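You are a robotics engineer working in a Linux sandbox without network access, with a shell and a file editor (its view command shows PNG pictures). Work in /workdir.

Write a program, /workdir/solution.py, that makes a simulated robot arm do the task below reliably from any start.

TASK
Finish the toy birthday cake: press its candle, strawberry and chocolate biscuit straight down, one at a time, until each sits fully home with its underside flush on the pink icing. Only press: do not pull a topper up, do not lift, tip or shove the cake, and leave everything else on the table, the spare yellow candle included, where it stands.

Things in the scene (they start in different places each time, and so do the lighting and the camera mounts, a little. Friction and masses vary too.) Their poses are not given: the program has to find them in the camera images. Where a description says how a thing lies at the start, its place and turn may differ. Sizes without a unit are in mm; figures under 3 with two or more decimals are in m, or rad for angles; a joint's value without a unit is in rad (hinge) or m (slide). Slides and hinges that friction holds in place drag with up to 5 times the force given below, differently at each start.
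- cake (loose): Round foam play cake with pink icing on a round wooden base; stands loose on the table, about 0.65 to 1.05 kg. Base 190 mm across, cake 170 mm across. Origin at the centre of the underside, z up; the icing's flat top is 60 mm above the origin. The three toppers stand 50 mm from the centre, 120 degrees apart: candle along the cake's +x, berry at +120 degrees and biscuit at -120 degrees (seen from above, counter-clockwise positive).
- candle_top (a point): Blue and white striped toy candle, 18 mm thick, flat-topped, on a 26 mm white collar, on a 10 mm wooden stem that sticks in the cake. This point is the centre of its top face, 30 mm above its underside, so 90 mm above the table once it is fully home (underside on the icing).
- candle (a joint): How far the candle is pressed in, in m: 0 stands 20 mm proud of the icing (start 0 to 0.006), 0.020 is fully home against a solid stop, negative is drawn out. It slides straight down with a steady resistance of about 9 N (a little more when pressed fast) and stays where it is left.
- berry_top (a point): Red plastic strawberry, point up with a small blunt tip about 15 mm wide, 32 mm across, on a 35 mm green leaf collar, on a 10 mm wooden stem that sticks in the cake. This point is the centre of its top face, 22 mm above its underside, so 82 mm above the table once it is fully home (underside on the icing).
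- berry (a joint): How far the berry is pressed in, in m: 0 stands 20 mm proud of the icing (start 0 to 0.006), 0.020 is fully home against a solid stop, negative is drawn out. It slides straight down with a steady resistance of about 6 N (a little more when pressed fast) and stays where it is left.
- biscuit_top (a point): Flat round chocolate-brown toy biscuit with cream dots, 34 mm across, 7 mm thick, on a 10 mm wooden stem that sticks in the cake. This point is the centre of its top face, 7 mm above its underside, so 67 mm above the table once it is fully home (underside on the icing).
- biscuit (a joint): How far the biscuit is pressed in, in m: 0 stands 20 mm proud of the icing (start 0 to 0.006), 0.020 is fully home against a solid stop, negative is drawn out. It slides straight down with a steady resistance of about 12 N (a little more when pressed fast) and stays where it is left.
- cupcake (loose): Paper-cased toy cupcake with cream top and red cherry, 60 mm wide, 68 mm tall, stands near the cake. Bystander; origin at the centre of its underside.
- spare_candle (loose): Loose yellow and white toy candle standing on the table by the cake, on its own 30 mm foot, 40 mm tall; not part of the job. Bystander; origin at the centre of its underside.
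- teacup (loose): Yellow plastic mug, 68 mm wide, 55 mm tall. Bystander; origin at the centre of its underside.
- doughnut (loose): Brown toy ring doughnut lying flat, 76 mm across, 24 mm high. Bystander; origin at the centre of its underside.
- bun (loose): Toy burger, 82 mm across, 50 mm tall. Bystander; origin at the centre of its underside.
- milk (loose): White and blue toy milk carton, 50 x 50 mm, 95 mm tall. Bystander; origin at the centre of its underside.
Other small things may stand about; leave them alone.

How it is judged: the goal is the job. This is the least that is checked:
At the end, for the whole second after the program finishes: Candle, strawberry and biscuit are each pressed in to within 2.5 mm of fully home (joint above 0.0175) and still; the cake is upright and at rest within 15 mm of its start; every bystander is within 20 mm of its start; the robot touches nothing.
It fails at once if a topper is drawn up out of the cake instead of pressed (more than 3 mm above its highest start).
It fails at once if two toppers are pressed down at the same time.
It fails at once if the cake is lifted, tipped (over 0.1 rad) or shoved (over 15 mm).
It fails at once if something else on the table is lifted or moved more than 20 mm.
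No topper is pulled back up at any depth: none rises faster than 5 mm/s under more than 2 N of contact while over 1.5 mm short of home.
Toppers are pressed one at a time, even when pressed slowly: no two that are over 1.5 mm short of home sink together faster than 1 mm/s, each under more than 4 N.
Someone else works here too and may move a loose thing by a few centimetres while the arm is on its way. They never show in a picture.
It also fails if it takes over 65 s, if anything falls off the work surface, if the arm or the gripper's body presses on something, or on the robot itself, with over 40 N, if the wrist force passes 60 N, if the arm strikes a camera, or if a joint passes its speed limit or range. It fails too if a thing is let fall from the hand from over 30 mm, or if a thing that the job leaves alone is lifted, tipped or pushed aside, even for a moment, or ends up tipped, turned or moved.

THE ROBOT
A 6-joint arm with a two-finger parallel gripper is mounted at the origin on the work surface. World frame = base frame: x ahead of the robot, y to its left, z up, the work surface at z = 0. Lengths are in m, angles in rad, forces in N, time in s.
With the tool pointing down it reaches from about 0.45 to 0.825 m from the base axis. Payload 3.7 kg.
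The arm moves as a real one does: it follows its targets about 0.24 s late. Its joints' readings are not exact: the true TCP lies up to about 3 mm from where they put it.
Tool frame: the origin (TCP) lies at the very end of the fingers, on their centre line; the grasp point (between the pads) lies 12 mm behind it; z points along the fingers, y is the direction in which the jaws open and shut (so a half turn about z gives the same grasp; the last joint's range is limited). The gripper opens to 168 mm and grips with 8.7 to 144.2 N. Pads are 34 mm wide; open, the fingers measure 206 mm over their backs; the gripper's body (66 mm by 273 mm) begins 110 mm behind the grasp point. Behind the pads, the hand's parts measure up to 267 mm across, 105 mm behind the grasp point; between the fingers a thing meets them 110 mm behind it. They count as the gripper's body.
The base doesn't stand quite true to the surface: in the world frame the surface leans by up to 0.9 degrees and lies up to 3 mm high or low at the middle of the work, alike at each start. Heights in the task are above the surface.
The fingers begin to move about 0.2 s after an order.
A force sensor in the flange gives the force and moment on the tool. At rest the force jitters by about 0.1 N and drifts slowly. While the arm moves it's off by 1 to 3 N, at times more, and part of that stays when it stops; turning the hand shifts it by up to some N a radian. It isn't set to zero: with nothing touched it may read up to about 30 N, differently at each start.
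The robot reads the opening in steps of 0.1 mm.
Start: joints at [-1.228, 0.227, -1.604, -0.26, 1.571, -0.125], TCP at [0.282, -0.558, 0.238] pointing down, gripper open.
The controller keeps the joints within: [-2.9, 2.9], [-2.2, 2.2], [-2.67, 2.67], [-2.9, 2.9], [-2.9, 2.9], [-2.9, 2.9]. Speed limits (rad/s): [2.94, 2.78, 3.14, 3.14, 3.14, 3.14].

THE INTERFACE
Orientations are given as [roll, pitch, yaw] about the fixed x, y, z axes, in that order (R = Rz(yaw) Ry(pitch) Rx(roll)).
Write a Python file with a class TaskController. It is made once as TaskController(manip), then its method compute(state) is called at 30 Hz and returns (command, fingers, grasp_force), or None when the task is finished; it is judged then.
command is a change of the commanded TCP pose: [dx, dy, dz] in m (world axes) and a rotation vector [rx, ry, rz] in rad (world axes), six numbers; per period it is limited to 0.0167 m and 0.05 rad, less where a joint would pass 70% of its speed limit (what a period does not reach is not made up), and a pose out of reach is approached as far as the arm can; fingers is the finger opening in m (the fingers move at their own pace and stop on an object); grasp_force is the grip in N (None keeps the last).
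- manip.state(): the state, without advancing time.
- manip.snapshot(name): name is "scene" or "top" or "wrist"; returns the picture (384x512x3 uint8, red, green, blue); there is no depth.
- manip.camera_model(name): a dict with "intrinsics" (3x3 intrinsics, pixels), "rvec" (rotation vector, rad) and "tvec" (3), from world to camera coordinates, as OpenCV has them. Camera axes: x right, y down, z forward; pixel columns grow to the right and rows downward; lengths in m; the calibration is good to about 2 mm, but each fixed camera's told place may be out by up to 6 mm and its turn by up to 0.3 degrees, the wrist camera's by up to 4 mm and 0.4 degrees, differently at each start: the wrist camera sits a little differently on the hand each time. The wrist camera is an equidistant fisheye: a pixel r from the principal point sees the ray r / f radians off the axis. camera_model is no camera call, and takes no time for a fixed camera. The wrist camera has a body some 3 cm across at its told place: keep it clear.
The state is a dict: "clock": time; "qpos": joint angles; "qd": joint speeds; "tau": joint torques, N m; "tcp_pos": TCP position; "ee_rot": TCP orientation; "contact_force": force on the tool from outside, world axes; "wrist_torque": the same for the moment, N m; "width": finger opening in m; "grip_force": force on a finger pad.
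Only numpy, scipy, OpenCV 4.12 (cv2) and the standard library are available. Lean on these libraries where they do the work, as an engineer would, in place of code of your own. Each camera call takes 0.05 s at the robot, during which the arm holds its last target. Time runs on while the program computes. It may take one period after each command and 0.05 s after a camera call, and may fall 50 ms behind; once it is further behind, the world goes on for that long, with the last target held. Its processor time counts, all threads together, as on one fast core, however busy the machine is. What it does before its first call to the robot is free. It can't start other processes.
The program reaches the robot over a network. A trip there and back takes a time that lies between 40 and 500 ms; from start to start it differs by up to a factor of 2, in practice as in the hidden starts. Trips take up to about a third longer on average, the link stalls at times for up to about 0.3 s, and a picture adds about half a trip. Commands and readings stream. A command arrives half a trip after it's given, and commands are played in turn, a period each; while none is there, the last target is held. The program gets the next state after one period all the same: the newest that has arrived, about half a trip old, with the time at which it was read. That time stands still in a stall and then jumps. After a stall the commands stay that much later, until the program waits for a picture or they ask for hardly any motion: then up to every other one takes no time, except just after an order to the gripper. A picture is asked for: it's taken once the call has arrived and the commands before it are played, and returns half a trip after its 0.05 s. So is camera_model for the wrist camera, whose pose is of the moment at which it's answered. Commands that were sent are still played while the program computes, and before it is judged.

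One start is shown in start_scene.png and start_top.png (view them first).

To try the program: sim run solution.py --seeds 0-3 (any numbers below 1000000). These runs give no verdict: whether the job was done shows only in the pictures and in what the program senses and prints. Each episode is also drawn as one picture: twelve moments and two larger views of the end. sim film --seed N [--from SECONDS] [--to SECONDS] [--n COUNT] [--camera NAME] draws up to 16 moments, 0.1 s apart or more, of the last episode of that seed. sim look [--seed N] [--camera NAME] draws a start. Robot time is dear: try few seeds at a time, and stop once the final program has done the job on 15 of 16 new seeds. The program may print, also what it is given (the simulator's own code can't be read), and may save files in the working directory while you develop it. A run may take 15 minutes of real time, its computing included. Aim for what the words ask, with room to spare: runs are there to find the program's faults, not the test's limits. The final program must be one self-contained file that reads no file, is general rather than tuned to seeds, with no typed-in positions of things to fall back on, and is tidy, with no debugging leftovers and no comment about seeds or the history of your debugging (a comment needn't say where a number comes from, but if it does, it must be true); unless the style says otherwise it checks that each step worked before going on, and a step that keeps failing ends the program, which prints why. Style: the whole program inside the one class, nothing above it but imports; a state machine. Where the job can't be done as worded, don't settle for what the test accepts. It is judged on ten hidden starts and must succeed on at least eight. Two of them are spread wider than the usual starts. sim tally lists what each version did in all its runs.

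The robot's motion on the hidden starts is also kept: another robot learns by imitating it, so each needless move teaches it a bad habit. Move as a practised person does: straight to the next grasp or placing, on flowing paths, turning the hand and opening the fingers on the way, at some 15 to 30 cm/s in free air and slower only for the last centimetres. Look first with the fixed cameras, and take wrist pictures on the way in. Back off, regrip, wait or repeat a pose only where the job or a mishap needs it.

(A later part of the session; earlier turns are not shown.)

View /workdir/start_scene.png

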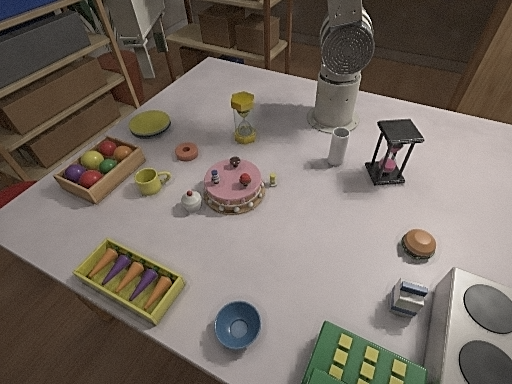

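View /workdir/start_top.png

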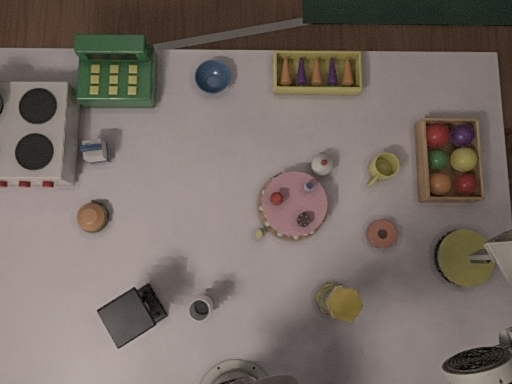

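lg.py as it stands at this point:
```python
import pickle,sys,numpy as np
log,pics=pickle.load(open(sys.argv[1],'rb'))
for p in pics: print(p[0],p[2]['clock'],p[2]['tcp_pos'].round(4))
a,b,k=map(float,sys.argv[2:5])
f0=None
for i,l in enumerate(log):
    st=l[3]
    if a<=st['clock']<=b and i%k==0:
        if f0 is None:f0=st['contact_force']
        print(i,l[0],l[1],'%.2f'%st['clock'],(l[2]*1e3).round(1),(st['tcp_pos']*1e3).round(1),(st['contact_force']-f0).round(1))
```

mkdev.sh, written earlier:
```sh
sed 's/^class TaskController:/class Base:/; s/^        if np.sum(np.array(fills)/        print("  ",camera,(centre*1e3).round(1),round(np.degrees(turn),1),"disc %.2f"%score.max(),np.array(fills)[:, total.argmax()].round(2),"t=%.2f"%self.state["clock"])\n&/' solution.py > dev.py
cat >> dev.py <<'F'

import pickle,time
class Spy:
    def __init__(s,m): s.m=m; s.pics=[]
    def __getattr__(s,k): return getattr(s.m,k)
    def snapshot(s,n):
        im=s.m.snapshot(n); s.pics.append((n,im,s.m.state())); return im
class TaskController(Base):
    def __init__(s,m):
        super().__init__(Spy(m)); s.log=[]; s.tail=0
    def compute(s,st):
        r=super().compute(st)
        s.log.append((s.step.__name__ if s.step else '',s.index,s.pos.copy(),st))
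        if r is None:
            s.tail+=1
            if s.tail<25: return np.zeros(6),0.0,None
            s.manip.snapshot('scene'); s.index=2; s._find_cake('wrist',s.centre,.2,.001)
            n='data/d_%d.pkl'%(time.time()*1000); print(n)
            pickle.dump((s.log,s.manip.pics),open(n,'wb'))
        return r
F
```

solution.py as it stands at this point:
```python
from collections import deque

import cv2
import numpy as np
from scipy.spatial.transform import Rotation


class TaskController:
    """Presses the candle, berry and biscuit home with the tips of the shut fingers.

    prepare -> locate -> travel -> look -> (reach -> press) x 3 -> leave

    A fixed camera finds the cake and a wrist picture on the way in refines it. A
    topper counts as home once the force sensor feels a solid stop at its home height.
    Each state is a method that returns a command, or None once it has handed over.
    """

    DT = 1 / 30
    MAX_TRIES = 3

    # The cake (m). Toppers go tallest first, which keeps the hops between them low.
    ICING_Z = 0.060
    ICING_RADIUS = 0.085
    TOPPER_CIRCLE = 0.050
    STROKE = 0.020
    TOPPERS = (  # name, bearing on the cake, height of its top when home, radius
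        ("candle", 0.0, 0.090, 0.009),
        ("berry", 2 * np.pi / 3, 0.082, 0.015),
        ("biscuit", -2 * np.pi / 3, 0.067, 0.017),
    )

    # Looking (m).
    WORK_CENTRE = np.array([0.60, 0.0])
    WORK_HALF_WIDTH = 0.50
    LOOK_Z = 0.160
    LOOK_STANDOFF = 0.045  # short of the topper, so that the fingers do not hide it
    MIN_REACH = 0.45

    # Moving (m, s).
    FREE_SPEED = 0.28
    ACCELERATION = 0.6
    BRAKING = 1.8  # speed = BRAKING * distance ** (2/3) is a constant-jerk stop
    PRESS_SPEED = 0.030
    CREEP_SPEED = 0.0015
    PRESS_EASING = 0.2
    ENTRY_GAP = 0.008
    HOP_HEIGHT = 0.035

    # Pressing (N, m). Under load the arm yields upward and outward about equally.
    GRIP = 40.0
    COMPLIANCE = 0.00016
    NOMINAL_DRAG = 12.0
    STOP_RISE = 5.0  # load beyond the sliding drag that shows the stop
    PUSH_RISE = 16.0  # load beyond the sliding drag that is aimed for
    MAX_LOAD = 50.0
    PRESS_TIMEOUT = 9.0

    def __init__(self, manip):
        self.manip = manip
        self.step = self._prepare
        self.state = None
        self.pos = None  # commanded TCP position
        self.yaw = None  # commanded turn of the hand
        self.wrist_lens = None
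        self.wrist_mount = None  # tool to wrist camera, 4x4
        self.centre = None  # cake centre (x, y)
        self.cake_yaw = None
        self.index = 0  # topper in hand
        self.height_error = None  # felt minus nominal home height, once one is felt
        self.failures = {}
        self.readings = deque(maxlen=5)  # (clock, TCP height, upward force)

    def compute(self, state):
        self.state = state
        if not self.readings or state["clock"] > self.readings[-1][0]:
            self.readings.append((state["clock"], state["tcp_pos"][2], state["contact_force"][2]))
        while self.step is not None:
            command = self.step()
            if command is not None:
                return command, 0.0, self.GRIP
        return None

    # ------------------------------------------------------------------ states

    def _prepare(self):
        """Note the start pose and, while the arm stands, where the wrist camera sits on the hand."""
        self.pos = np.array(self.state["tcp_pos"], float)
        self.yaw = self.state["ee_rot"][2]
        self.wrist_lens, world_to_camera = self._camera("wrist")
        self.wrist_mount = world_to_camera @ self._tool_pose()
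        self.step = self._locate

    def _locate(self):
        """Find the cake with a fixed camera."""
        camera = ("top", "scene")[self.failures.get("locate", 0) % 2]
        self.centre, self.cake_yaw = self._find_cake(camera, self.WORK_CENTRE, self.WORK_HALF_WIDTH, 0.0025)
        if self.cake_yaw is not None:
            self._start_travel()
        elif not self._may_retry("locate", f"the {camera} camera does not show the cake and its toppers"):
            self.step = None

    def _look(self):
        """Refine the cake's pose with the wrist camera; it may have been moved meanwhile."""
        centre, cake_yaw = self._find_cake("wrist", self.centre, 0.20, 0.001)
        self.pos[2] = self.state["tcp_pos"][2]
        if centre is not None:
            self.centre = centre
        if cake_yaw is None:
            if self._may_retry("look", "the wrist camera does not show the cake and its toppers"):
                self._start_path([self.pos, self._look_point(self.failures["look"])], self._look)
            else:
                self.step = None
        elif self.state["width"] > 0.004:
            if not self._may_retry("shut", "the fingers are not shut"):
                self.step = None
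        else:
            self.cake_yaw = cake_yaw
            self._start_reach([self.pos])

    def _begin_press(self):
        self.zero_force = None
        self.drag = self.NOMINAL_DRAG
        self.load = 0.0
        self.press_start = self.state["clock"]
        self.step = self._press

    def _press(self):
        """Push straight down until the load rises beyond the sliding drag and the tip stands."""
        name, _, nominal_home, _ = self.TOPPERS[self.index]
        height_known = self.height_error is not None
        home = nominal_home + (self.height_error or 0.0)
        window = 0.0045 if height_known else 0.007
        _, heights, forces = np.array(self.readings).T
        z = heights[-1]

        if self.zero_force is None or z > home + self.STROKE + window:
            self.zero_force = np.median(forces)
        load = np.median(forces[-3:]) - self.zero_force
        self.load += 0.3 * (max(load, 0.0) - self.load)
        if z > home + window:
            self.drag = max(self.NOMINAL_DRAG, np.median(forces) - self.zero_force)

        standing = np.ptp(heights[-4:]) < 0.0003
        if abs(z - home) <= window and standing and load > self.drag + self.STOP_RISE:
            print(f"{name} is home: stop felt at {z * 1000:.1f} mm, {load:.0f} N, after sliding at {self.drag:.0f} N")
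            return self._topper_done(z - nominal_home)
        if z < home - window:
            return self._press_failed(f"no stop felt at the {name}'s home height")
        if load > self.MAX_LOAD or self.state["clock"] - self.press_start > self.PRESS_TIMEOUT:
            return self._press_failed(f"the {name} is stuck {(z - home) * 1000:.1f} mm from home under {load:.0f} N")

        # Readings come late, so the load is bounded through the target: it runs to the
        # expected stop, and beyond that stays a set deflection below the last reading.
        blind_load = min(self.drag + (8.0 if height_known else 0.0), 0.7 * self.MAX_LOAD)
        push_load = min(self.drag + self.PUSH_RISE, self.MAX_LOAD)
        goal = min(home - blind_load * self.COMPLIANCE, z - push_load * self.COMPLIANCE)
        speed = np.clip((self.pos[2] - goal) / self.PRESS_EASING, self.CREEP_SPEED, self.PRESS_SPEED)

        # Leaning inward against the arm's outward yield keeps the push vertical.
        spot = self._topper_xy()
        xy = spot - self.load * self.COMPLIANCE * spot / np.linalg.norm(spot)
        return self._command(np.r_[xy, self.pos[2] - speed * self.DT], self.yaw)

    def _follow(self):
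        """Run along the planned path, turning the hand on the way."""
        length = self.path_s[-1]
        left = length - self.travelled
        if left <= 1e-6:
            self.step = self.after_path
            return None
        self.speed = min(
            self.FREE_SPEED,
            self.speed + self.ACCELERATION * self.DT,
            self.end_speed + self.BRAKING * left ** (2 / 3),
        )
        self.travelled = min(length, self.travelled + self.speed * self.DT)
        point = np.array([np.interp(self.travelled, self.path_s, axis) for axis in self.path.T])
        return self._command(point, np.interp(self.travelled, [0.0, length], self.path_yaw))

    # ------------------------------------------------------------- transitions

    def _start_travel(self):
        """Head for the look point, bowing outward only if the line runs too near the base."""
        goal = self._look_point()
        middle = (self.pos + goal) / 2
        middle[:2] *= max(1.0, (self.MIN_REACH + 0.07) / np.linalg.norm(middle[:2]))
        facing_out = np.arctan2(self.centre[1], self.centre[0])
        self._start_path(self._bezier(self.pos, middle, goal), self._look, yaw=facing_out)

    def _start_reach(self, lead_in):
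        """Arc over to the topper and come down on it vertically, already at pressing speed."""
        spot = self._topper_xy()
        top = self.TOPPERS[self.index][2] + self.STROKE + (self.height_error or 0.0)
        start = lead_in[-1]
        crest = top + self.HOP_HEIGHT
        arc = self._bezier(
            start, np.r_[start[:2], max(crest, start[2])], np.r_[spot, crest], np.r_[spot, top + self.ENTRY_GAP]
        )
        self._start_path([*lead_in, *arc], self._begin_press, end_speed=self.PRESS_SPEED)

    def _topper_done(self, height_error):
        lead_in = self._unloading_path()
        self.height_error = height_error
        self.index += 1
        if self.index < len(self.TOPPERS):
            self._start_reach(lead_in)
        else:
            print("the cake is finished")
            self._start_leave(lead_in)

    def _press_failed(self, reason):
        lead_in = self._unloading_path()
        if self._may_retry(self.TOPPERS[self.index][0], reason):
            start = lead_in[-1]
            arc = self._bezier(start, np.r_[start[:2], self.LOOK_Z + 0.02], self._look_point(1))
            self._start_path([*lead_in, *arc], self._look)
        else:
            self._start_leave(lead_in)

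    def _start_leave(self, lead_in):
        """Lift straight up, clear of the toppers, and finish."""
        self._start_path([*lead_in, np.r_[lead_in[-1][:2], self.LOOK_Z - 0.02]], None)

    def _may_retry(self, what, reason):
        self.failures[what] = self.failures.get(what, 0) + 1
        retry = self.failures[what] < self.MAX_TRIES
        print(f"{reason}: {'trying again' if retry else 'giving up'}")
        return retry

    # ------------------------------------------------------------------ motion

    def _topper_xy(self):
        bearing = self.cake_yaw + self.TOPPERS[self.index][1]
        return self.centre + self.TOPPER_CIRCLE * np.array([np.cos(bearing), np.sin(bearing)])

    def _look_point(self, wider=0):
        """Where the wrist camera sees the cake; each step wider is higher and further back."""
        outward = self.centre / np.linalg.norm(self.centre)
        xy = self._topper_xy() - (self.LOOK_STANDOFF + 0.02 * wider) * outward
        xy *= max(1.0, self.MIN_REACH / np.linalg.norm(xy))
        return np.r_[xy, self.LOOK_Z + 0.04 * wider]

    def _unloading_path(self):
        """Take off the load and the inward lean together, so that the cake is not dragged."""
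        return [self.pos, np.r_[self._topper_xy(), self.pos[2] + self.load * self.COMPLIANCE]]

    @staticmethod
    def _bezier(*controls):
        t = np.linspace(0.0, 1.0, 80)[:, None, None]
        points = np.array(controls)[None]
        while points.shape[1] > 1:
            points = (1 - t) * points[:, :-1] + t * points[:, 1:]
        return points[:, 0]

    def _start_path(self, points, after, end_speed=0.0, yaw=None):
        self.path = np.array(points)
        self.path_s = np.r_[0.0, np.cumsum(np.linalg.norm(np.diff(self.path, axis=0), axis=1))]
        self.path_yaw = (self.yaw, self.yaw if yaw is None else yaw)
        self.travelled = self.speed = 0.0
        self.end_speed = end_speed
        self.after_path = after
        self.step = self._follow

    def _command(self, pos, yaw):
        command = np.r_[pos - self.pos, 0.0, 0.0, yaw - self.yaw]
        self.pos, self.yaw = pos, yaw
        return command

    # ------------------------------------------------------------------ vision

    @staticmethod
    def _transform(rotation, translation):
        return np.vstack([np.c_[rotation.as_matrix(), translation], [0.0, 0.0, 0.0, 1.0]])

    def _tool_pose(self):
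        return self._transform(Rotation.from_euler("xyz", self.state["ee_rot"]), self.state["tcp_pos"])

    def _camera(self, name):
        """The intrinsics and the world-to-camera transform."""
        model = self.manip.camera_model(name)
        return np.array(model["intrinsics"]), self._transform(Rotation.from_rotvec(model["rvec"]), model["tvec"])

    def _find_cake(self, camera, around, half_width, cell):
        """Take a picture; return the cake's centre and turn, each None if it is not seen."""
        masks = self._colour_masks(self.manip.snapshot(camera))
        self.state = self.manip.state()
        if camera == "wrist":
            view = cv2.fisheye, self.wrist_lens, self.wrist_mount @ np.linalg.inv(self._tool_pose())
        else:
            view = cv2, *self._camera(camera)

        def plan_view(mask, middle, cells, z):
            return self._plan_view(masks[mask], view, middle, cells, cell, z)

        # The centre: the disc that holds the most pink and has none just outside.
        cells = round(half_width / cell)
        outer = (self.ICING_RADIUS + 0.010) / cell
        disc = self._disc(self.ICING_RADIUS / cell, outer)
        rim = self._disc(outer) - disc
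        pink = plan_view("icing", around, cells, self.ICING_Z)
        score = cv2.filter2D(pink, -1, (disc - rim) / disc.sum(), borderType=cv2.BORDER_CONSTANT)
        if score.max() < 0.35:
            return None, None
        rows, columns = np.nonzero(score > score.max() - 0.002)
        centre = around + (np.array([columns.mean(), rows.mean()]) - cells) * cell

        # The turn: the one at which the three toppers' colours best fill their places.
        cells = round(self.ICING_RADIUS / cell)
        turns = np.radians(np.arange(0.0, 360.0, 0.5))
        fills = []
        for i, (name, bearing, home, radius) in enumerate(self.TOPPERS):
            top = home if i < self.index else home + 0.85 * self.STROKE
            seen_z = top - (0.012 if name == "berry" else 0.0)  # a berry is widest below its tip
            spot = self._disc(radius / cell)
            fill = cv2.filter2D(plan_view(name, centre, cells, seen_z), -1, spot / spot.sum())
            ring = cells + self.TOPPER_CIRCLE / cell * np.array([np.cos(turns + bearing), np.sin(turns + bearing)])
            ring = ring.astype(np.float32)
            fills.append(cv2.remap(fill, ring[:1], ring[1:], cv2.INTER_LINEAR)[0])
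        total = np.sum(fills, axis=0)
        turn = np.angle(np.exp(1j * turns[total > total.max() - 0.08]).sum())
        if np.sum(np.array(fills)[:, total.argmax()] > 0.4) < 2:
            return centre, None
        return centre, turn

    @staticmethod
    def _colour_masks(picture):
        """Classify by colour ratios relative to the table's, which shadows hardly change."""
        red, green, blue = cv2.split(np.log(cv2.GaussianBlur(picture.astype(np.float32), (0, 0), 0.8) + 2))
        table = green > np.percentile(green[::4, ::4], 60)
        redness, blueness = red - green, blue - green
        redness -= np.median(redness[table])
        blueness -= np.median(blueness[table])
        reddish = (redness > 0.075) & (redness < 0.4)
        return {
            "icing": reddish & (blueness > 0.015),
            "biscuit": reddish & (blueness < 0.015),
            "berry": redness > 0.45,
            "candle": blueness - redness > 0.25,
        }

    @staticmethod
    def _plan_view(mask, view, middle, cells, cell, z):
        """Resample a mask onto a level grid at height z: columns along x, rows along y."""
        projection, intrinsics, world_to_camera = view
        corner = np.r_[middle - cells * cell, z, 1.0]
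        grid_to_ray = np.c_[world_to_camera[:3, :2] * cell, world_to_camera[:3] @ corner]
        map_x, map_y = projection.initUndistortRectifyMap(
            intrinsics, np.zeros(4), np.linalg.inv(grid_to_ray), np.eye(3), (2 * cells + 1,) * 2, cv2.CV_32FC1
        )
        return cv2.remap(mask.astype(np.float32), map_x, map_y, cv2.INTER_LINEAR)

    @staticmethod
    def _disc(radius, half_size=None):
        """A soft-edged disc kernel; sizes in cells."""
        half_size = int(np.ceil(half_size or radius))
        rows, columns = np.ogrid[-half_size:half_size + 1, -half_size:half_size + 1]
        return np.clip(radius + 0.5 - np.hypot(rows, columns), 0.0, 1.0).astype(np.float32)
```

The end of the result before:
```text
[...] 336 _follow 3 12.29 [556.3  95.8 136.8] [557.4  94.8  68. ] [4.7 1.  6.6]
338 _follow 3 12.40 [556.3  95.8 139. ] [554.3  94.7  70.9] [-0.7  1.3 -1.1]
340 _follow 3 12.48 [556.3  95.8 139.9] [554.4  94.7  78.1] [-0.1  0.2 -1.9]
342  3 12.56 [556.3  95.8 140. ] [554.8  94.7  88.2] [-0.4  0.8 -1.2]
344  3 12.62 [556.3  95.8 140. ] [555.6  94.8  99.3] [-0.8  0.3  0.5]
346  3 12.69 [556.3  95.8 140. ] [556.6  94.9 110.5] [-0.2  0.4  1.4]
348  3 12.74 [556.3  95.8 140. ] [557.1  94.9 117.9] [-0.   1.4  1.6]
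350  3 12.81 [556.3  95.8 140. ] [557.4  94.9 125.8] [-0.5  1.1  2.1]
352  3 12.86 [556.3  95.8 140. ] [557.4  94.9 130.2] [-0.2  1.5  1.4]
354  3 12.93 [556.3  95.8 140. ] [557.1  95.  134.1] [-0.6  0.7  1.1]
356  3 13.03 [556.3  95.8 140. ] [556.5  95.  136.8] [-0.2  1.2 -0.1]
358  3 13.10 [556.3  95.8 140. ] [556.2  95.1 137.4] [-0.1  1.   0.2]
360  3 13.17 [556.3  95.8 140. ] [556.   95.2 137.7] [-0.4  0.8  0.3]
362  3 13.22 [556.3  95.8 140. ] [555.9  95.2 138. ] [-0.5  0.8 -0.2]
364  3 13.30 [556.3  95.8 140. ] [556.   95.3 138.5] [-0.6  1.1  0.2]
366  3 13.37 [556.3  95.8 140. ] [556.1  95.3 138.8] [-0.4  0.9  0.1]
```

```bash
cd /workdir; python3 - <<'E'
s=open('solution.py').read()
def rep(a,b):
    global s
    assert a in s,a
    s=s.replace(a,b)
rep('''    # Pressing (N, m). Under load the arm yields upward and outward about equally.
''','''    # Pressing (N, m, s).
''')
rep("COMPLIANCE = 0.00016","COMPLIANCE = 0.0001  # how far the arm yields per newton of load")
rep("PUSH_RISE = 16.0","PUSH_RISE = 18.0")
rep("(8.0 if height_known","(4.0 if height_known")
rep('''        self.load = 0.0
''','')
rep('''        self.load += 0.3 * (max(load, 0.0) - self.load)
''','')
rep('''
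        # Leaning inward against the arm's outward yield keeps the push vertical.
        spot = self._topper_xy()
        xy = spot - self.load * self.COMPLIANCE * spot / np.linalg.norm(spot)
        return self._command(np.r_[xy, self.pos[2] - speed * self.DT], self.yaw)
''','''        return self._command(self.pos - [0.0, 0.0, speed * self.DT], self.yaw)
''')
a=s.index('    def _unloading_path');b=s.index('    @staticmethod\n    def _bezier')
s=s[:a]+s[b:]
a=s.index('    def _start_reach');b=s.index('    def _may_retry')
s=s[:a]+'''    def _start_reach(self):
        """Arc over to the topper and come down on it vertically, already at pressing speed."""
        spot = self._topper_xy()
        top = self.TOPPERS[self.index][2] + self.STROKE + (self.height_error or 0.0)
        crest = top + self.HOP_HEIGHT
        rise = np.r_[self.pos[:2], max(crest, self.pos[2])]
        arc = self._bezier(self.pos, rise, np.r_[spot, crest], np.r_[spot, top + self.ENTRY_GAP])
        self._start_path(arc, self._begin_press, end_speed=self.PRESS_SPEED)

    def _start_second_look(self, wider):
        """Rise clear of the toppers and go to a point with a wider view."""
        goal = self._look_point(wider)
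        self._start_path(self._bezier(self.pos, np.r_[self.pos[:2], goal[2]], goal), self._settle)

    def _start_leave(self):
        """Lift straight up, clear of the toppers, and finish."""
        self._start_path([self.pos, np.r_[self.pos[:2], self.LEAVE_Z]], None)

    def _topper_done(self, height_error):
        self.height_error = height_error
        self.index += 1
        if self.index < len(self.TOPPERS):
            self._start_reach()
        else:
            print("the cake is finished")
            self._start_leave()

    def _press_failed(self, reason):
        if self._may_retry(self.TOPPERS[self.index][0], reason):
            self._start_second_look(1)
        else:
            self._start_leave()

'''+s[b:]
rep('''self._start_path([self.pos, self._look_point(self.failures["look"])], self._look)''','''self._start_second_look(self.failures["look"])''')
rep("self._start_reach([self.pos])","self._start_reach()")
rep("goal), self._look, yaw=facing_out)","goal), self._settle, yaw=facing_out)")
rep('''    def _look(self):''','''    def _settle(self):
        """Let the arm catch up with its target, so that the picture matches the pose read."""
        self.waited += self.DT
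        if self.waited <= self.ARM_LAG:
            return np.zeros(6)
        self.waited = 0.0
        self.step = self._look

    def _look(self):''')
rep('''        self.failures = {}
''','''        self.waited = 0.0
        self.failures = {}
''')
rep("travel -> look ->","travel -> settle -> look ->")
rep('''    FREE_SPEED = 0.28
''','''    ARM_LAG = 0.24
    FREE_SPEED = 0.28
''')
rep('''    HOP_HEIGHT = 0.035
''','''    HOP_HEIGHT = 0.035
    LEAVE_Z = 0.140
''')
rep('''    LOOK_STANDOFF = 0.045  # short of the topper, so that the fingers do not hide it
''','''    LOOK_STANDOFF = 0.035  # short of the topper and the cake's centre, which the fingers would hide
''')
rep('''        xy = self._topper_xy() - (self.LOOK_STANDOFF + 0.02 * wider) * outward
''','''        spot = self._topper_xy()
        beyond_centre = max(0.0, (spot - self.centre) @ outward)
        xy = spot - (beyond_centre + self.LOOK_STANDOFF + 0.02 * wider) * outward
''')
rep("blueness - redness > 0.25","blueness - redness > 0.18")
open('solution.py','w').write(s)
E
sh mkdev.sh; sim run dev.py --seeds 5-10
```

```text
seed 5: ran (17.22 s)
  peaks (forces smoothed over 0.04 s; joint_speed as a share of its limit): {'wrist_N': 31.28, 'joint_speed': 0.25}
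  printed:
       top [522.5 -16.2] -13.3 disc 0.81 [0.5  0.77 0.86] t=0.88
       wrist [524.9 -12. ] -13.5 disc 0.74 [0.9  0.88 0.84] t=4.19
    candle is home: stop felt at 89.7 mm, 19 N, after sliding at 14 N
    berry is home: stop felt at 80.8 mm, 18 N, after sliding at 13 N
    biscuit is home: stop felt at 66.5 mm, 22 N, after sliding at 13 N
    the cake is finished
       wrist [524.2 -13.9] -13.8 disc 0.75 [0.87 0.85 0.41] t=15.78
    data/d_1799213897736.pkl
seed 6: ran (15.59 s)
  peaks (forces smoothed over 0.04 s; joint_speed as a share of its limit): {'wrist_N': 31.77, 'joint_speed': 0.25}
  printed:
       top [500.   57.5] -82.2 disc 0.80 [0.1  0.58 0.91] t=0.47
       wrist [497.5  65.5] -83.3 disc 0.80 [0.72 0.91 0.9 ] t=3.86
    candle is home: stop felt at 89.7 mm, 19 N, after sliding at 14 N
    berry is home: stop felt at 81.8 mm, 18 N, after sliding at 13 N
    biscuit is home: stop felt at 67.2 mm, 22 N, after sliding at 13 N
    the cake is finished
       wrist [498.   60.5] -83.3 disc 0.81 [0.82 0.91 0.6 ] t=14.15
    data/d_1799213897370.pkl
seed 7: ran (16.4 s)
  peaks (forces smoothed over 0.04 s; joint_speed as a share of its limit): {'wrist_N': 31.5, 'joint_speed': 0.3}
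  printed:
       top [463.8   8.8] 34.8 disc 0.80 [0.39 0.79 0.84] t=0.52
       wrist [461.8  15. ] 34.0 disc 0.76 [0.9  0.   0.93] t=3.91
    candle is home: stop felt at 89.9 mm, 18 N, after sliding at 13 N
    berry is home: stop felt at 80.3 mm, 18 N, after sliding at 13 N
    biscuit is home: stop felt at 66.4 mm, 21 N, after sliding at 13 N
    the cake is finished
       wrist [462.2  14. ] 34.2 disc 0.66 [0.82 0.97 0.59] t=15.01
    data/d_1799213896704.pkl
seed 8: ran (15.77 s)
  peaks (forces smoothed over 0.04 s; joint_speed as a share of its limit): {'wrist_N': 27.44, 'joint_speed': 0.23}
  printed:
       top [591.2  70. ] 79.0 disc 0.80 [0.44 0.88 0.94] t=0.40
       wrist [585.8  78.5] 78.8 disc 0.78 [0.87 0.92 0.92] t=4.21
    candle is home: stop felt at 91.3 mm, 19 N, after sliding at 14 N
    berry is home: stop felt at 81.6 mm, 18 N, after sliding at 12 N
    biscuit is home: stop felt at 68.2 mm, 19 N, after sliding at 13 N
    the cake is finished
       wrist [586.6  77.1] 79.5 disc 0.54 [0.86 0.   0.66] t=14.38
    data/d_1799213898578.pkl
seed 9: ran (16.97 s)
  peaks (forces smoothed over 0.04 s; joint_speed as a share of its limit): {'wrist_N': 31.97, 'joint_speed': 0.26}
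  printed:
       top [ 488.7 -111.2] 46.2 disc 0.81 [0.43 0.82 0.91] t=0.68
       wrist [ 480.6 -110.4] 46.5 disc 0.77 [0.76 0.82 0.88] t=3.87
    candle is home: stop felt at 88.9 mm, 19 N, after sliding at 14 N
    berry is home: stop felt at 79.0 mm, 18 N, after sliding at 13 N
    biscuit is home: stop felt at 65.8 mm, 23 N, after sliding at 13 N
    the cake is finished
       wrist [ 483.1 -111.9] 47.5 disc 0.59 [0.52 0.08 0.76] t=15.49
    data/d_1799213912606.pkl
seed 10: ran (16.21 s)
  peaks (forces smoothed over 0.04 s; joint_speed as a share of its limit): {'wrist_N': 27.25, 'joint_speed': 0.22}
  printed:
       top [622.5   7.5] -17.8 disc 0.82 [0.42 0.61 0.86] t=0.50
       wrist [618.7  17.5] -17.3 disc 0.76 [0.89 0.81 0.73] t=3.90
    candle is home: stop felt at 90.9 mm, 17 N, after sliding at 12 N
    berry is home: stop felt at 82.2 mm, 18 N, after sliding at 12 N
    biscuit is home: stop felt at 67.3 mm, 19 N, after sliding at 13 N
    the cake is finished
       wrist [618.   15.5] -18.0 disc 0.77 [0.9  0.81 0.6 ] t=14.77
    data/d_1799213911198.pkl
seed 5 drawn, picture: /workdir/pics/film_18_5.png
seed 6 drawn, picture: /workdir/pics/film_18_6.png
seed 7 drawn, picture: /workdir/pics/film_18_7.png
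seed 8 drawn, picture: /workdir/pics/film_18_8.png
seed 9 drawn, picture: /workdir/pics/film_18_9.png
seed 10 drawn, picture: /workdir/pics/film_18_10.png
6 run
```

```bash
cd /workdir; cat > v4.py <<'E'
import pickle,sys,cv2,numpy as np,glob
from scipy.spatial.transform import Rotation as R
fs=sys.argv[1:]
r1=[];r2=[];r3=[]
d=pickle.load(open(sorted(glob.glob('data/p_*'))[0],'rb'))
for f in fs:
    log,pics=pickle.load(open(f,'rb'))
    q=np.array([l[3]['qpos'] for l in log]);print(q.min(0).round(2),q.max(0).round(2))
    w=[p[1] for p in pics if p[0]=='wrist'];s=[p[1] for p in pics if p[0]=='scene'][-1]
    r1.append(w[0][40:300,110:410]);r2.append(w[-1][40:300,110:410])
    m=d['scene_m'];c=np.mean([l[2] for l in log if l[0]=='_press'],0);c[2]=.06
    u,v=cv2.projectPoints(c[None],m['rvec'],m['tvec'],m['intrinsics'],None)[0].ravel().astype(int)
    r3.append(cv2.resize(s[v-50:v+50,u-50:u+50],(300,300),interpolation=cv2.INTER_CUBIC))
cv2.imwrite('pics/z.png',np.vstack([np.hstack(r) for r in (r1,r2,r3)])[...,::-1])
def tri(a,b):
    P=[d[n+'_m']['intrinsics']@np.c_[R.from_rotvec(d[n+'_m']['rvec']).as_matrix(),d[n+'_m']['tvec']] for n in('top','scene')]
    x=cv2.triangulatePoints(*P,np.float64(a),np.float64(b)).ravel();return (x[:3]/x[3]).round(3)
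print('black',tri((120,324),(396,130)),'yellow',tri((338,309),(243,92)),'vase',tri((195,316),(339,128)))
E
python3 v4.py data/d_1799213897736.pkl data/d_1799213897370.pkl data/d_1799213896704.pkl data/d_1799213898578.pkl data/d_1799213912606.pkl data/d_1799213911198.pkl; python3 lg.py data/d_1799213897370.pkl 3 8 3
```

View /workdir/pics/z.png

View /workdir/pics/film_18_7.png

```text
[-1.23 -0.15 -2.31 -0.93  1.57 -0.23] [-0.08  0.32 -1.6  -0.26  1.57 -0.05]
[-1.23 -0.19 -2.42 -0.95  1.57 -0.29] [ 0.03  0.27 -1.6  -0.26  1.57 -0.08]
[-1.23 -0.26 -2.53 -0.95  1.57 -0.26] [-0.07  0.23 -1.6  -0.26  1.57 -0.09]
[-1.23 -0.12 -2.14 -0.83  1.57 -0.17] [ 0.08  0.48 -1.6  -0.26  1.57 -0.04]
[-1.23 -0.17 -2.46 -0.92  1.57 -0.24] [-0.29  0.25 -1.6  -0.26  1.57 -0.07]
[-1.23 -0.04 -2.04 -0.84  1.57 -0.19] [-0.02  0.54 -1.6  -0.26  1.57 -0.03]
black [0.23  0.244 0.182] yellow [ 0.258 -0.242  0.17 ] vase [0.242 0.085 0.136]
top 0.4667 [ 0.2817 -0.5574  0.238 ]
wrist 3.8583 [0.4708 0.0018 0.1607]
scene 13.8083 [0.4517 0.0848 0.1397]
wrist 14.15 [0.4517 0.0848 0.1398]
78 _follow 0 3.07 [470.9   3.6 160. ] [ 451.3 -104.5  175. ] [0. 0. 0.]
81 _settle 0 3.15 [470.9   3.8 160. ] [456.3 -81.9 172.3] [-0.2  1.4  0.5]
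84 _settle 0 3.25 [470.9   3.8 160. ] [461.3 -56.  168.9] [-0.7  0.6  0. ]
87 _settle 0 3.37 [470.9   3.8 160. ] [465.6 -30.9 165.3] [-0.6  1.2  0.2]
90 _follow 0 3.90 [474.3   5.1 158.9] [470.9   2.  160.7] [-1.  -0.8 -0.6]
93 _follow 0 4.01 [482.2   8.  153.5] [471.1   2.5 160.7] [-1.1 -0.6 -0.9]
96 _follow 0 4.10 [493.4  12.2 143. ] [471.1   2.9 160.7] [-1.  -0.9 -0.6]
99 _follow 0 4.20 [501.6  15.2 128.7] [471.5   3.2 160.6] [-1.1 -0.9 -0.4]
102 _follow 0 4.31 [503.3  15.8 119.3] [474.8   4.1 160. ] [-1.9 -0.7  0.7]
105 _press 0 4.41 [503.4  15.8 116. ] [480.    6.1 156.6] [-2.1 -0.7  0.5]
108 _press 0 4.53 [503.4  15.8 113. ] [489.4   9.5 148.3] [-1.6 -1.2  1.8]
111 _press 0 4.61 [503.4  15.8 110. ] [495.4  12.1 138.4] [-0.3 -0.6  0.6]
114 _press 0 4.69 [503.4  15.8 107. ] [498.9  14.  128.2] [-0.7 -0.4 -1. ]
117 _press 0 4.82 [503.4  15.8 104. ] [501.8  15.1 119.1] [-0.5  0.  -0.7]
120 _press 0 4.91 [503.4  15.8 101. ] [503.1  15.2 116.2] [-0.9 -0.3 -0.2]
123 _press 0 5.01 [503.4  15.8  98. ] [504.   15.2 113.9] [-1.1 -0.5  0.3]
126 _press 0 5.11 [503.4  15.8  95. ] [504.1  15.2 110.7] [-0.5 -0.9 -0.2]
129 _press 0 5.22 [503.4  15.8  92.4] [503.9  15.3 106.8] [-1.5 -0.5 -0.1]
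132 _press 0 5.33 [503.4  15.8  90.9] [504.7  15.2 104.1] [-6.3 -0.3 12.8]
135 _press 0 5.40 [503.4  15.8  89.9] [504.8  15.2 102.1] [-6.3 -0.1 13. ]
138 _press 0 5.52 [503.4  15.8  89.4] [504.8  15.2  98.6] [-5.9  0.  13.4]
141 _press 0 5.62 [503.4  15.8  89.1] [504.8  15.2  95.8] [-4.5  0.4 13. ]
144 _press 0 5.72 [503.4  15.8  88.9] [504.8  15.2  93.5] [-4.6  0.8 12.6]
147 _press 0 5.83 [503.4  15.8  88.7] [504.8  15.3  92.1] [-4.9  0.2 12.1]
150 _press 0 5.87 [503.4  15.8  88.6] [504.8  15.3  91.7] [-4.4  0.4 11.8]
153 _press 0 6.03 [503.4  15.8  88.3] [504.8  15.3  90.7] [-4.8  0.6 11.8]
156 _press 0 6.11 [503.4  15.8  87.9] [504.8  15.3  90.4] [-5.   0.8 12. ]
159 _press 0 6.20 [503.4  15.8  87.5] [504.8  15.3  90.2] [-4.8  0.8 12. ]
162 _press 0 6.29 [503.4  15.8  87.3] [504.8  15.3  90. ] [-4.8  1.  12.2]
165 _press 0 6.42 [503.4  15.8  87. ] [504.9  15.3  89.8] [-6.6  0.9 14.4]
168 _press 0 6.52 [503.4  15.8  86.8] [505.1  15.2  89.7] [-7.3  0.6 16.4]
171 _follow 1 6.62 [503.4  15.9  87.4] [505.4  15.2  89.7] [-8.4  0.3 19.4]
174 _follow 1 6.68 [503.6  16.4  93.4] [505.5  15.2  89.7] [-8.6  0.4 20.9]
177 _follow 1 6.82 [505.2  20.  104.6] [505.8  15.1  89.6] [-9.3  0.5 23.6]
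180 _follow 1 6.89 [510.   31.2 117.6] [506.   15.1  89.6] [-9.8  0.4 25.1]
183 _follow 1 6.96 [518.7  51.6 126.4] [506.   15.1  89.6] [-9.7  0.7 25.7]
186 _follow 1 7.09 [528.9  75.3 126.8] [504.   15.6  90. ] [-1.  -0.8 -0.6]
189 _follow 1 7.20 [535.3  90.2 120.2] [502.7  18.   95.3] [-1.7 -2.  -2.4]
192 _follow 1 7.27 [537.5  95.3 111.7] [505.3  21.6 102.8] [-2.  -1.8 -1. ]
195 _press 1 7.42 [537.6  95.4 108.7] [516.3  40.8 120.2] [-1.1 -1.   1.3]
198 _press 1 7.52 [537.6  95.4 105.7] [525.1  59.7 125.6] [-0.5 -1.3  0.7]
201 _press 1 7.61 [537.6  95.4 102.7] [530.7  75.4 123.5] [-0.9  0.1  1. ]
204 _press 1 7.71 [537.6  95.4  99.7] [533.4  86.6 116. ] [-0.4  1.4  0.2]
207 _press 1 7.82 [537.6  95.4  96.7] [534.5  91.5 109.3] [-0.8 -0.1 -1. ]
210 _press 1 7.92 [537.6  95.4  93.7] [536.3  92.8 107.1] [-1.4 -0.9 -0.2]
```

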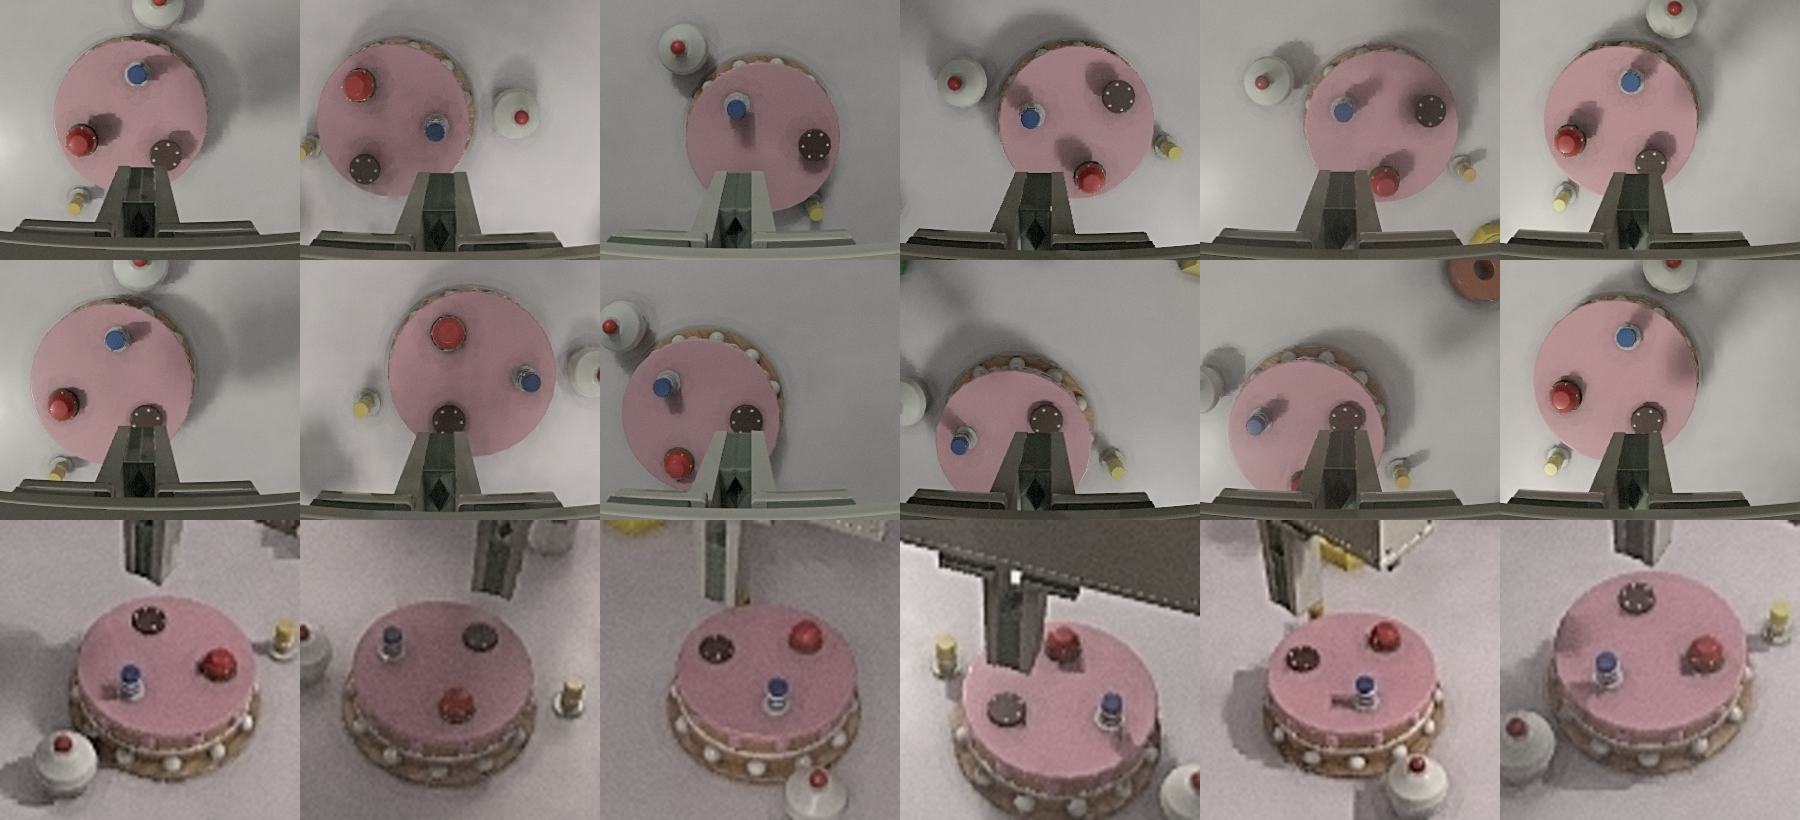

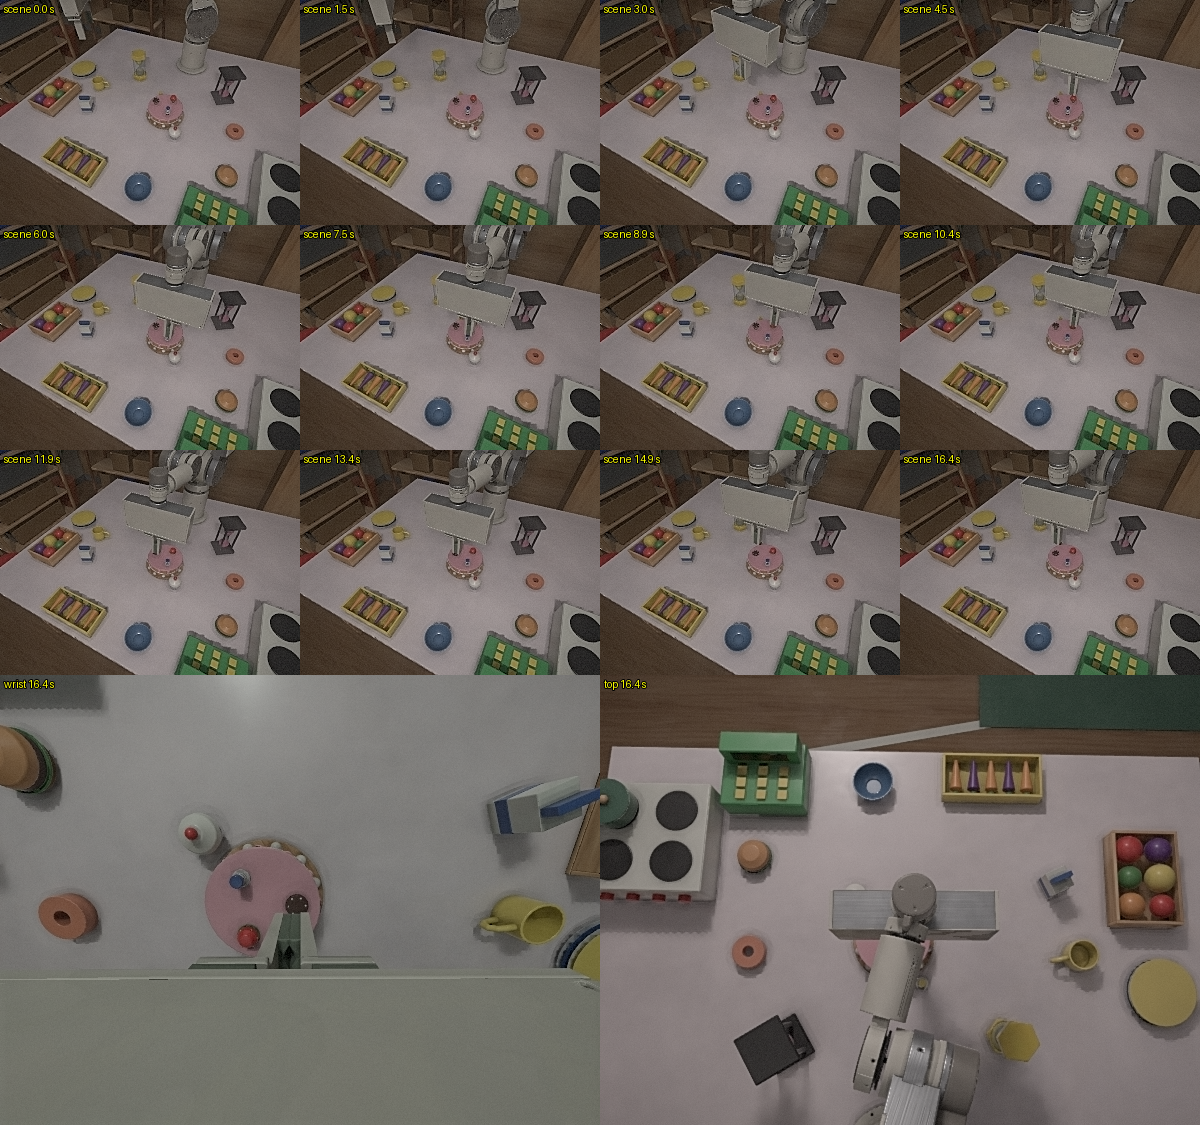

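```bash
cd /workdir; cat > v5.py <<'E'
import pickle,glob,numpy as np,cv2,sys
X=[]
for f in glob.glob('data/d_*'):
    log,_=pickle.load(open(f,'rb'))
    X+=[(np.hypot(*l[3]['tcp_pos'][:2]),l[3]['tcp_pos'][2],l[3]['qpos'][2]) for l in log]
r,z,q=np.array(X).T
A=lambda r,z:np.c_[r*0+1,r,r*r,z,z*z]
c=np.linalg.lstsq(A(r,z),np.cos(q),rcond=None)[0];print(np.abs(A(r,z)@c-np.cos(q)).max())
rr=np.arange(.34,.46,.01)
for zz in (.065,.09,.16): print(zz,dict(zip(rr.round(2).tolist(),np.arccos(np.clip(A(rr,rr*0+zz)@c,-1,1)).round(2).tolist())))
o=[]
for f in sorted(glob.glob('pics/film_*')):
    im=cv2.imread(f);o.append(cv2.absdiff(im[:225,:300],im[450:675,900:1200])*2)
o+=[o[0]*0]*(-len(o)%4)
cv2.imwrite('pics/z.png',np.vstack([np.hstack(o[i:i+4]) for i in range(0,len(o),4)]));print(sorted(glob.glob('pics/film_*')))
E
python3 v5.py
```

View /workdir/pics/z.png

```text
0.014901318004135494
0.065 {0.34: 2.78, 0.35: 2.75, 0.36: 2.72, 0.37: 2.69, 0.38: 2.67, 0.39: 2.64, 0.4: 2.61, 0.41: 2.58, 0.42: 2.55, 0.43: 2.52, 0.44: 2.49, 0.45: 2.46}
0.09 {0.34: 2.72, 0.35: 2.7, 0.36: 2.68, 0.37: 2.65, 0.38: 2.62, 0.39: 2.6, 0.4: 2.57, 0.41: 2.54, 0.42: 2.51, 0.43: 2.48, 0.44: 2.46, 0.45: 2.43}
0.16 {0.34: 2.55, 0.35: 2.53, 0.36: 2.51, 0.37: 2.49, 0.38: 2.47, 0.39: 2.45, 0.4: 2.43, 0.41: 2.4, 0.42: 2.38, 0.43: 2.36, 0.44: 2.33, 0.45: 2.3}
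['pics/film_12_2.png', 'pics/film_12_3.png', 'pics/film_12_4.png', 'pics/film_12_5.png', 'pics/film_18_10.png', 'pics/film_18_5.png', 'pics/film_18_6.png', 'pics/film_18_7.png', 'pics/film_18_8.png', 'pics/film_18_9.png', 'pics/film_8_0.png', 'pics/film_8_1.png']
```

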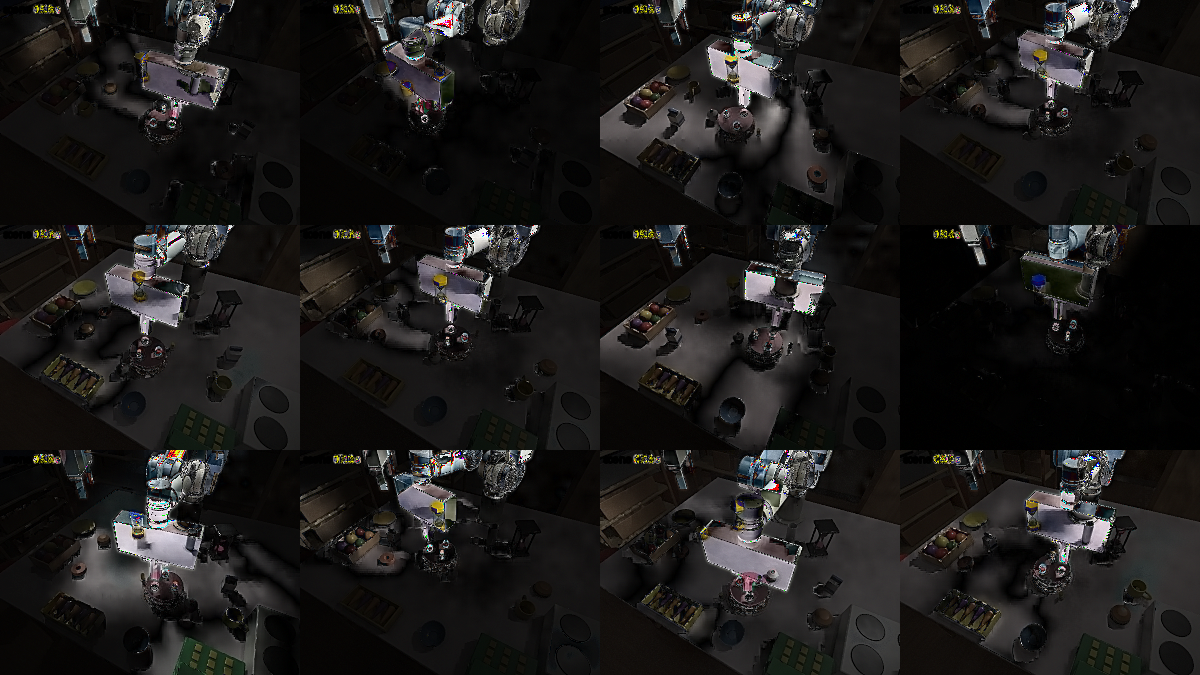

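```bash
cd /workdir; python3 - <<'E'
s=open('solution.py').read()
def rep(a,b):
    global s
    assert a in s,a
    s=s.replace(a,b)
rep('''    MIN_REACH = 0.45
''','')
rep('''    ARM_LAG = 0.24
''','''    ARM_LAG = 0.24
    INNER_REACH = 0.41  # nearer the base than this, the hand leans in to spare the elbow
    HAND_LENGTH = 0.35
    TRAVEL_RADIUS = 0.52
''')
rep("self.MIN_REACH + 0.07) /","self.TRAVEL_RADIUS /")
rep("max(1.0, (self.TRAVEL_RADIUS","max(1.0, self.TRAVEL_RADIUS")
rep("self.MIN_REACH","self.INNER_REACH")
rep('''        self.yaw = None  # commanded turn of the hand
''','''        self.angles = None  # commanded roll, pitch and yaw
''')
rep('''        self.yaw = self.state["ee_rot"][2]
''','''        self.angles = np.array(self.state["ee_rot"], float)
''')
rep("speed * self.DT], self.yaw)","speed * self.DT], self.angles)")
rep('''        return self._command(point, np.interp(self.travelled, [0.0, length], self.path_yaw))''','''        first, last = self.path_angles
        return self._command(point, first + (last - first) * self.travelled / length)''')
rep('''self._settle, yaw=facing_out)''','''self._settle, np.r_[self.angles[0], 0.0, facing_out])''')
rep('''        self._start_path(arc, self._begin_press, end_speed=self.PRESS_SPEED)''','''        lean = max(0.0, self.INNER_REACH - np.linalg.norm(spot)) / self.HAND_LENGTH
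        self._start_path(arc, self._begin_press, np.r_[self.angles[0], lean, self.angles[2]], self.PRESS_SPEED)''')
rep("after, end_speed=0.0, yaw=None):","after, angles=None, end_speed=0.0):")
rep("self.path_yaw = (self.yaw, self.yaw if yaw is None else yaw)","self.path_angles = (self.angles, self.angles if angles is None else angles)")
rep('''    def _command(self, pos, yaw):
        command = np.r_[pos - self.pos, 0.0, 0.0, yaw - self.yaw]
        self.pos, self.yaw = pos, yaw
''','''    def _command(self, pos, angles):
        turn = Rotation.from_euler("xyz", angles) * Rotation.from_euler("xyz", self.angles).inv()
        command = np.r_[pos - self.pos, turn.as_rotvec()]
        self.pos, self.angles = pos, angles
''')
rep('''        if centre is not None:
            self.centre = centre
''','''        if centre is not None:
            print(f"the wrist camera sees the cake {np.linalg.norm(centre - self.centre) * 1000:.0f} mm from where it was expected")
            self.centre = centre
''')
rep('''            print(f"the wrist camera sees the cake {np.linalg.norm(centre - self.centre) * 1000:.0f} mm from where it was expected")
''','''            shift = np.linalg.norm(centre - self.centre)
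            print(f"the wrist camera sees the cake {shift * 1000:.0f} mm from where it was expected")
''')
rep("FREE_SPEED = 0.28","FREE_SPEED = 0.27")
open('solution.py','w').write(s)
E
sh mkdev.sh
# A: forced lean, and a first estimate 45 mm off (as if the cake were moved towards the robot)
cp dev.py devA.py; cat >> devA.py <<'E'
    INNER_REACH=0.45
    def _start_travel(s):
        s.centre=s.centre+[0.045,0.0]; super()._start_travel()
E
# B: the first press misses the candle; the biscuit then never reports a stop
cp dev.py devB.py; cat >> devB.py <<'E'
    bad=True
    def _start_reach(s):
        if s.bad: s.bad=False; s.centre=s.centre+0.036*np.array([np.cos(s.cake_yaw),np.sin(s.cake_yaw)])
        super()._start_reach()
E
sim run devA.py --seeds 7; sim run devB.py --seeds 8
```

```text
seed 7: ran (15.92 s)
  peaks (forces smoothed over 0.04 s; joint_speed as a share of its limit): {'wrist_N': 38.16, 'joint_speed': 0.26}
  printed:
       top [463.8   8.8] 34.8 disc 0.80 [0.39 0.79 0.84] t=0.52
       wrist [461.8  15.3] 33.5 disc 0.67 [0.9  0.   0.93] t=4.00
    the wrist camera sees the cake 47 mm from where it was expected
    candle is home: stop felt at 89.9 mm, 19 N, after sliding at 13 N
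    berry is home: stop felt at 80.5 mm, 19 N, after sliding at 13 N
    biscuit is home: stop felt at 66.4 mm, 19 N, after sliding at 13 N
    the cake is finished
       wrist [462.3  14.3] 33.8 disc 0.66 [0.84 0.95 0.57] t=14.53
    data/d_1799213999639.pkl
seed 7 drawn, picture: /workdir/pics/film_19_7.png
1 run
seed 8: ran (23.97 s)
  peaks (forces smoothed over 0.04 s; joint_speed as a share of its limit): {'wrist_N': 21.98, 'joint_speed': 0.24}
  printed:
       top [591.2  70. ] 79.0 disc 0.80 [0.44 0.88 0.94] t=0.40
       wrist [585.6  78.7] 78.8 disc 0.78 [0.89 0.92 0.9 ] t=4.28
    the wrist camera sees the cake 10 mm from where it was expected
    no stop felt at the candle's home height: trying again
       wrist [582.2  74.8] 78.8 disc 0.83 [0.87 0.89 0.92] t=9.38
    the wrist camera sees the cake 41 mm from where it was expected
    candle is home: stop felt at 91.1 mm, 17 N, after sliding at 12 N
    berry is home: stop felt at 81.3 mm, 17 N, after sliding at 12 N
    biscuit is home: stop felt at 68.2 mm, 17 N, after sliding at 12 N
    the cake is finished
       wrist [586.7  76.8] 79.2 disc 0.56 [0.84 0.   0.78] t=22.60
    data/d_1799214023518.pkl
seed 8 drawn, picture: /workdir/pics/film_20_8.png
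1 run
```

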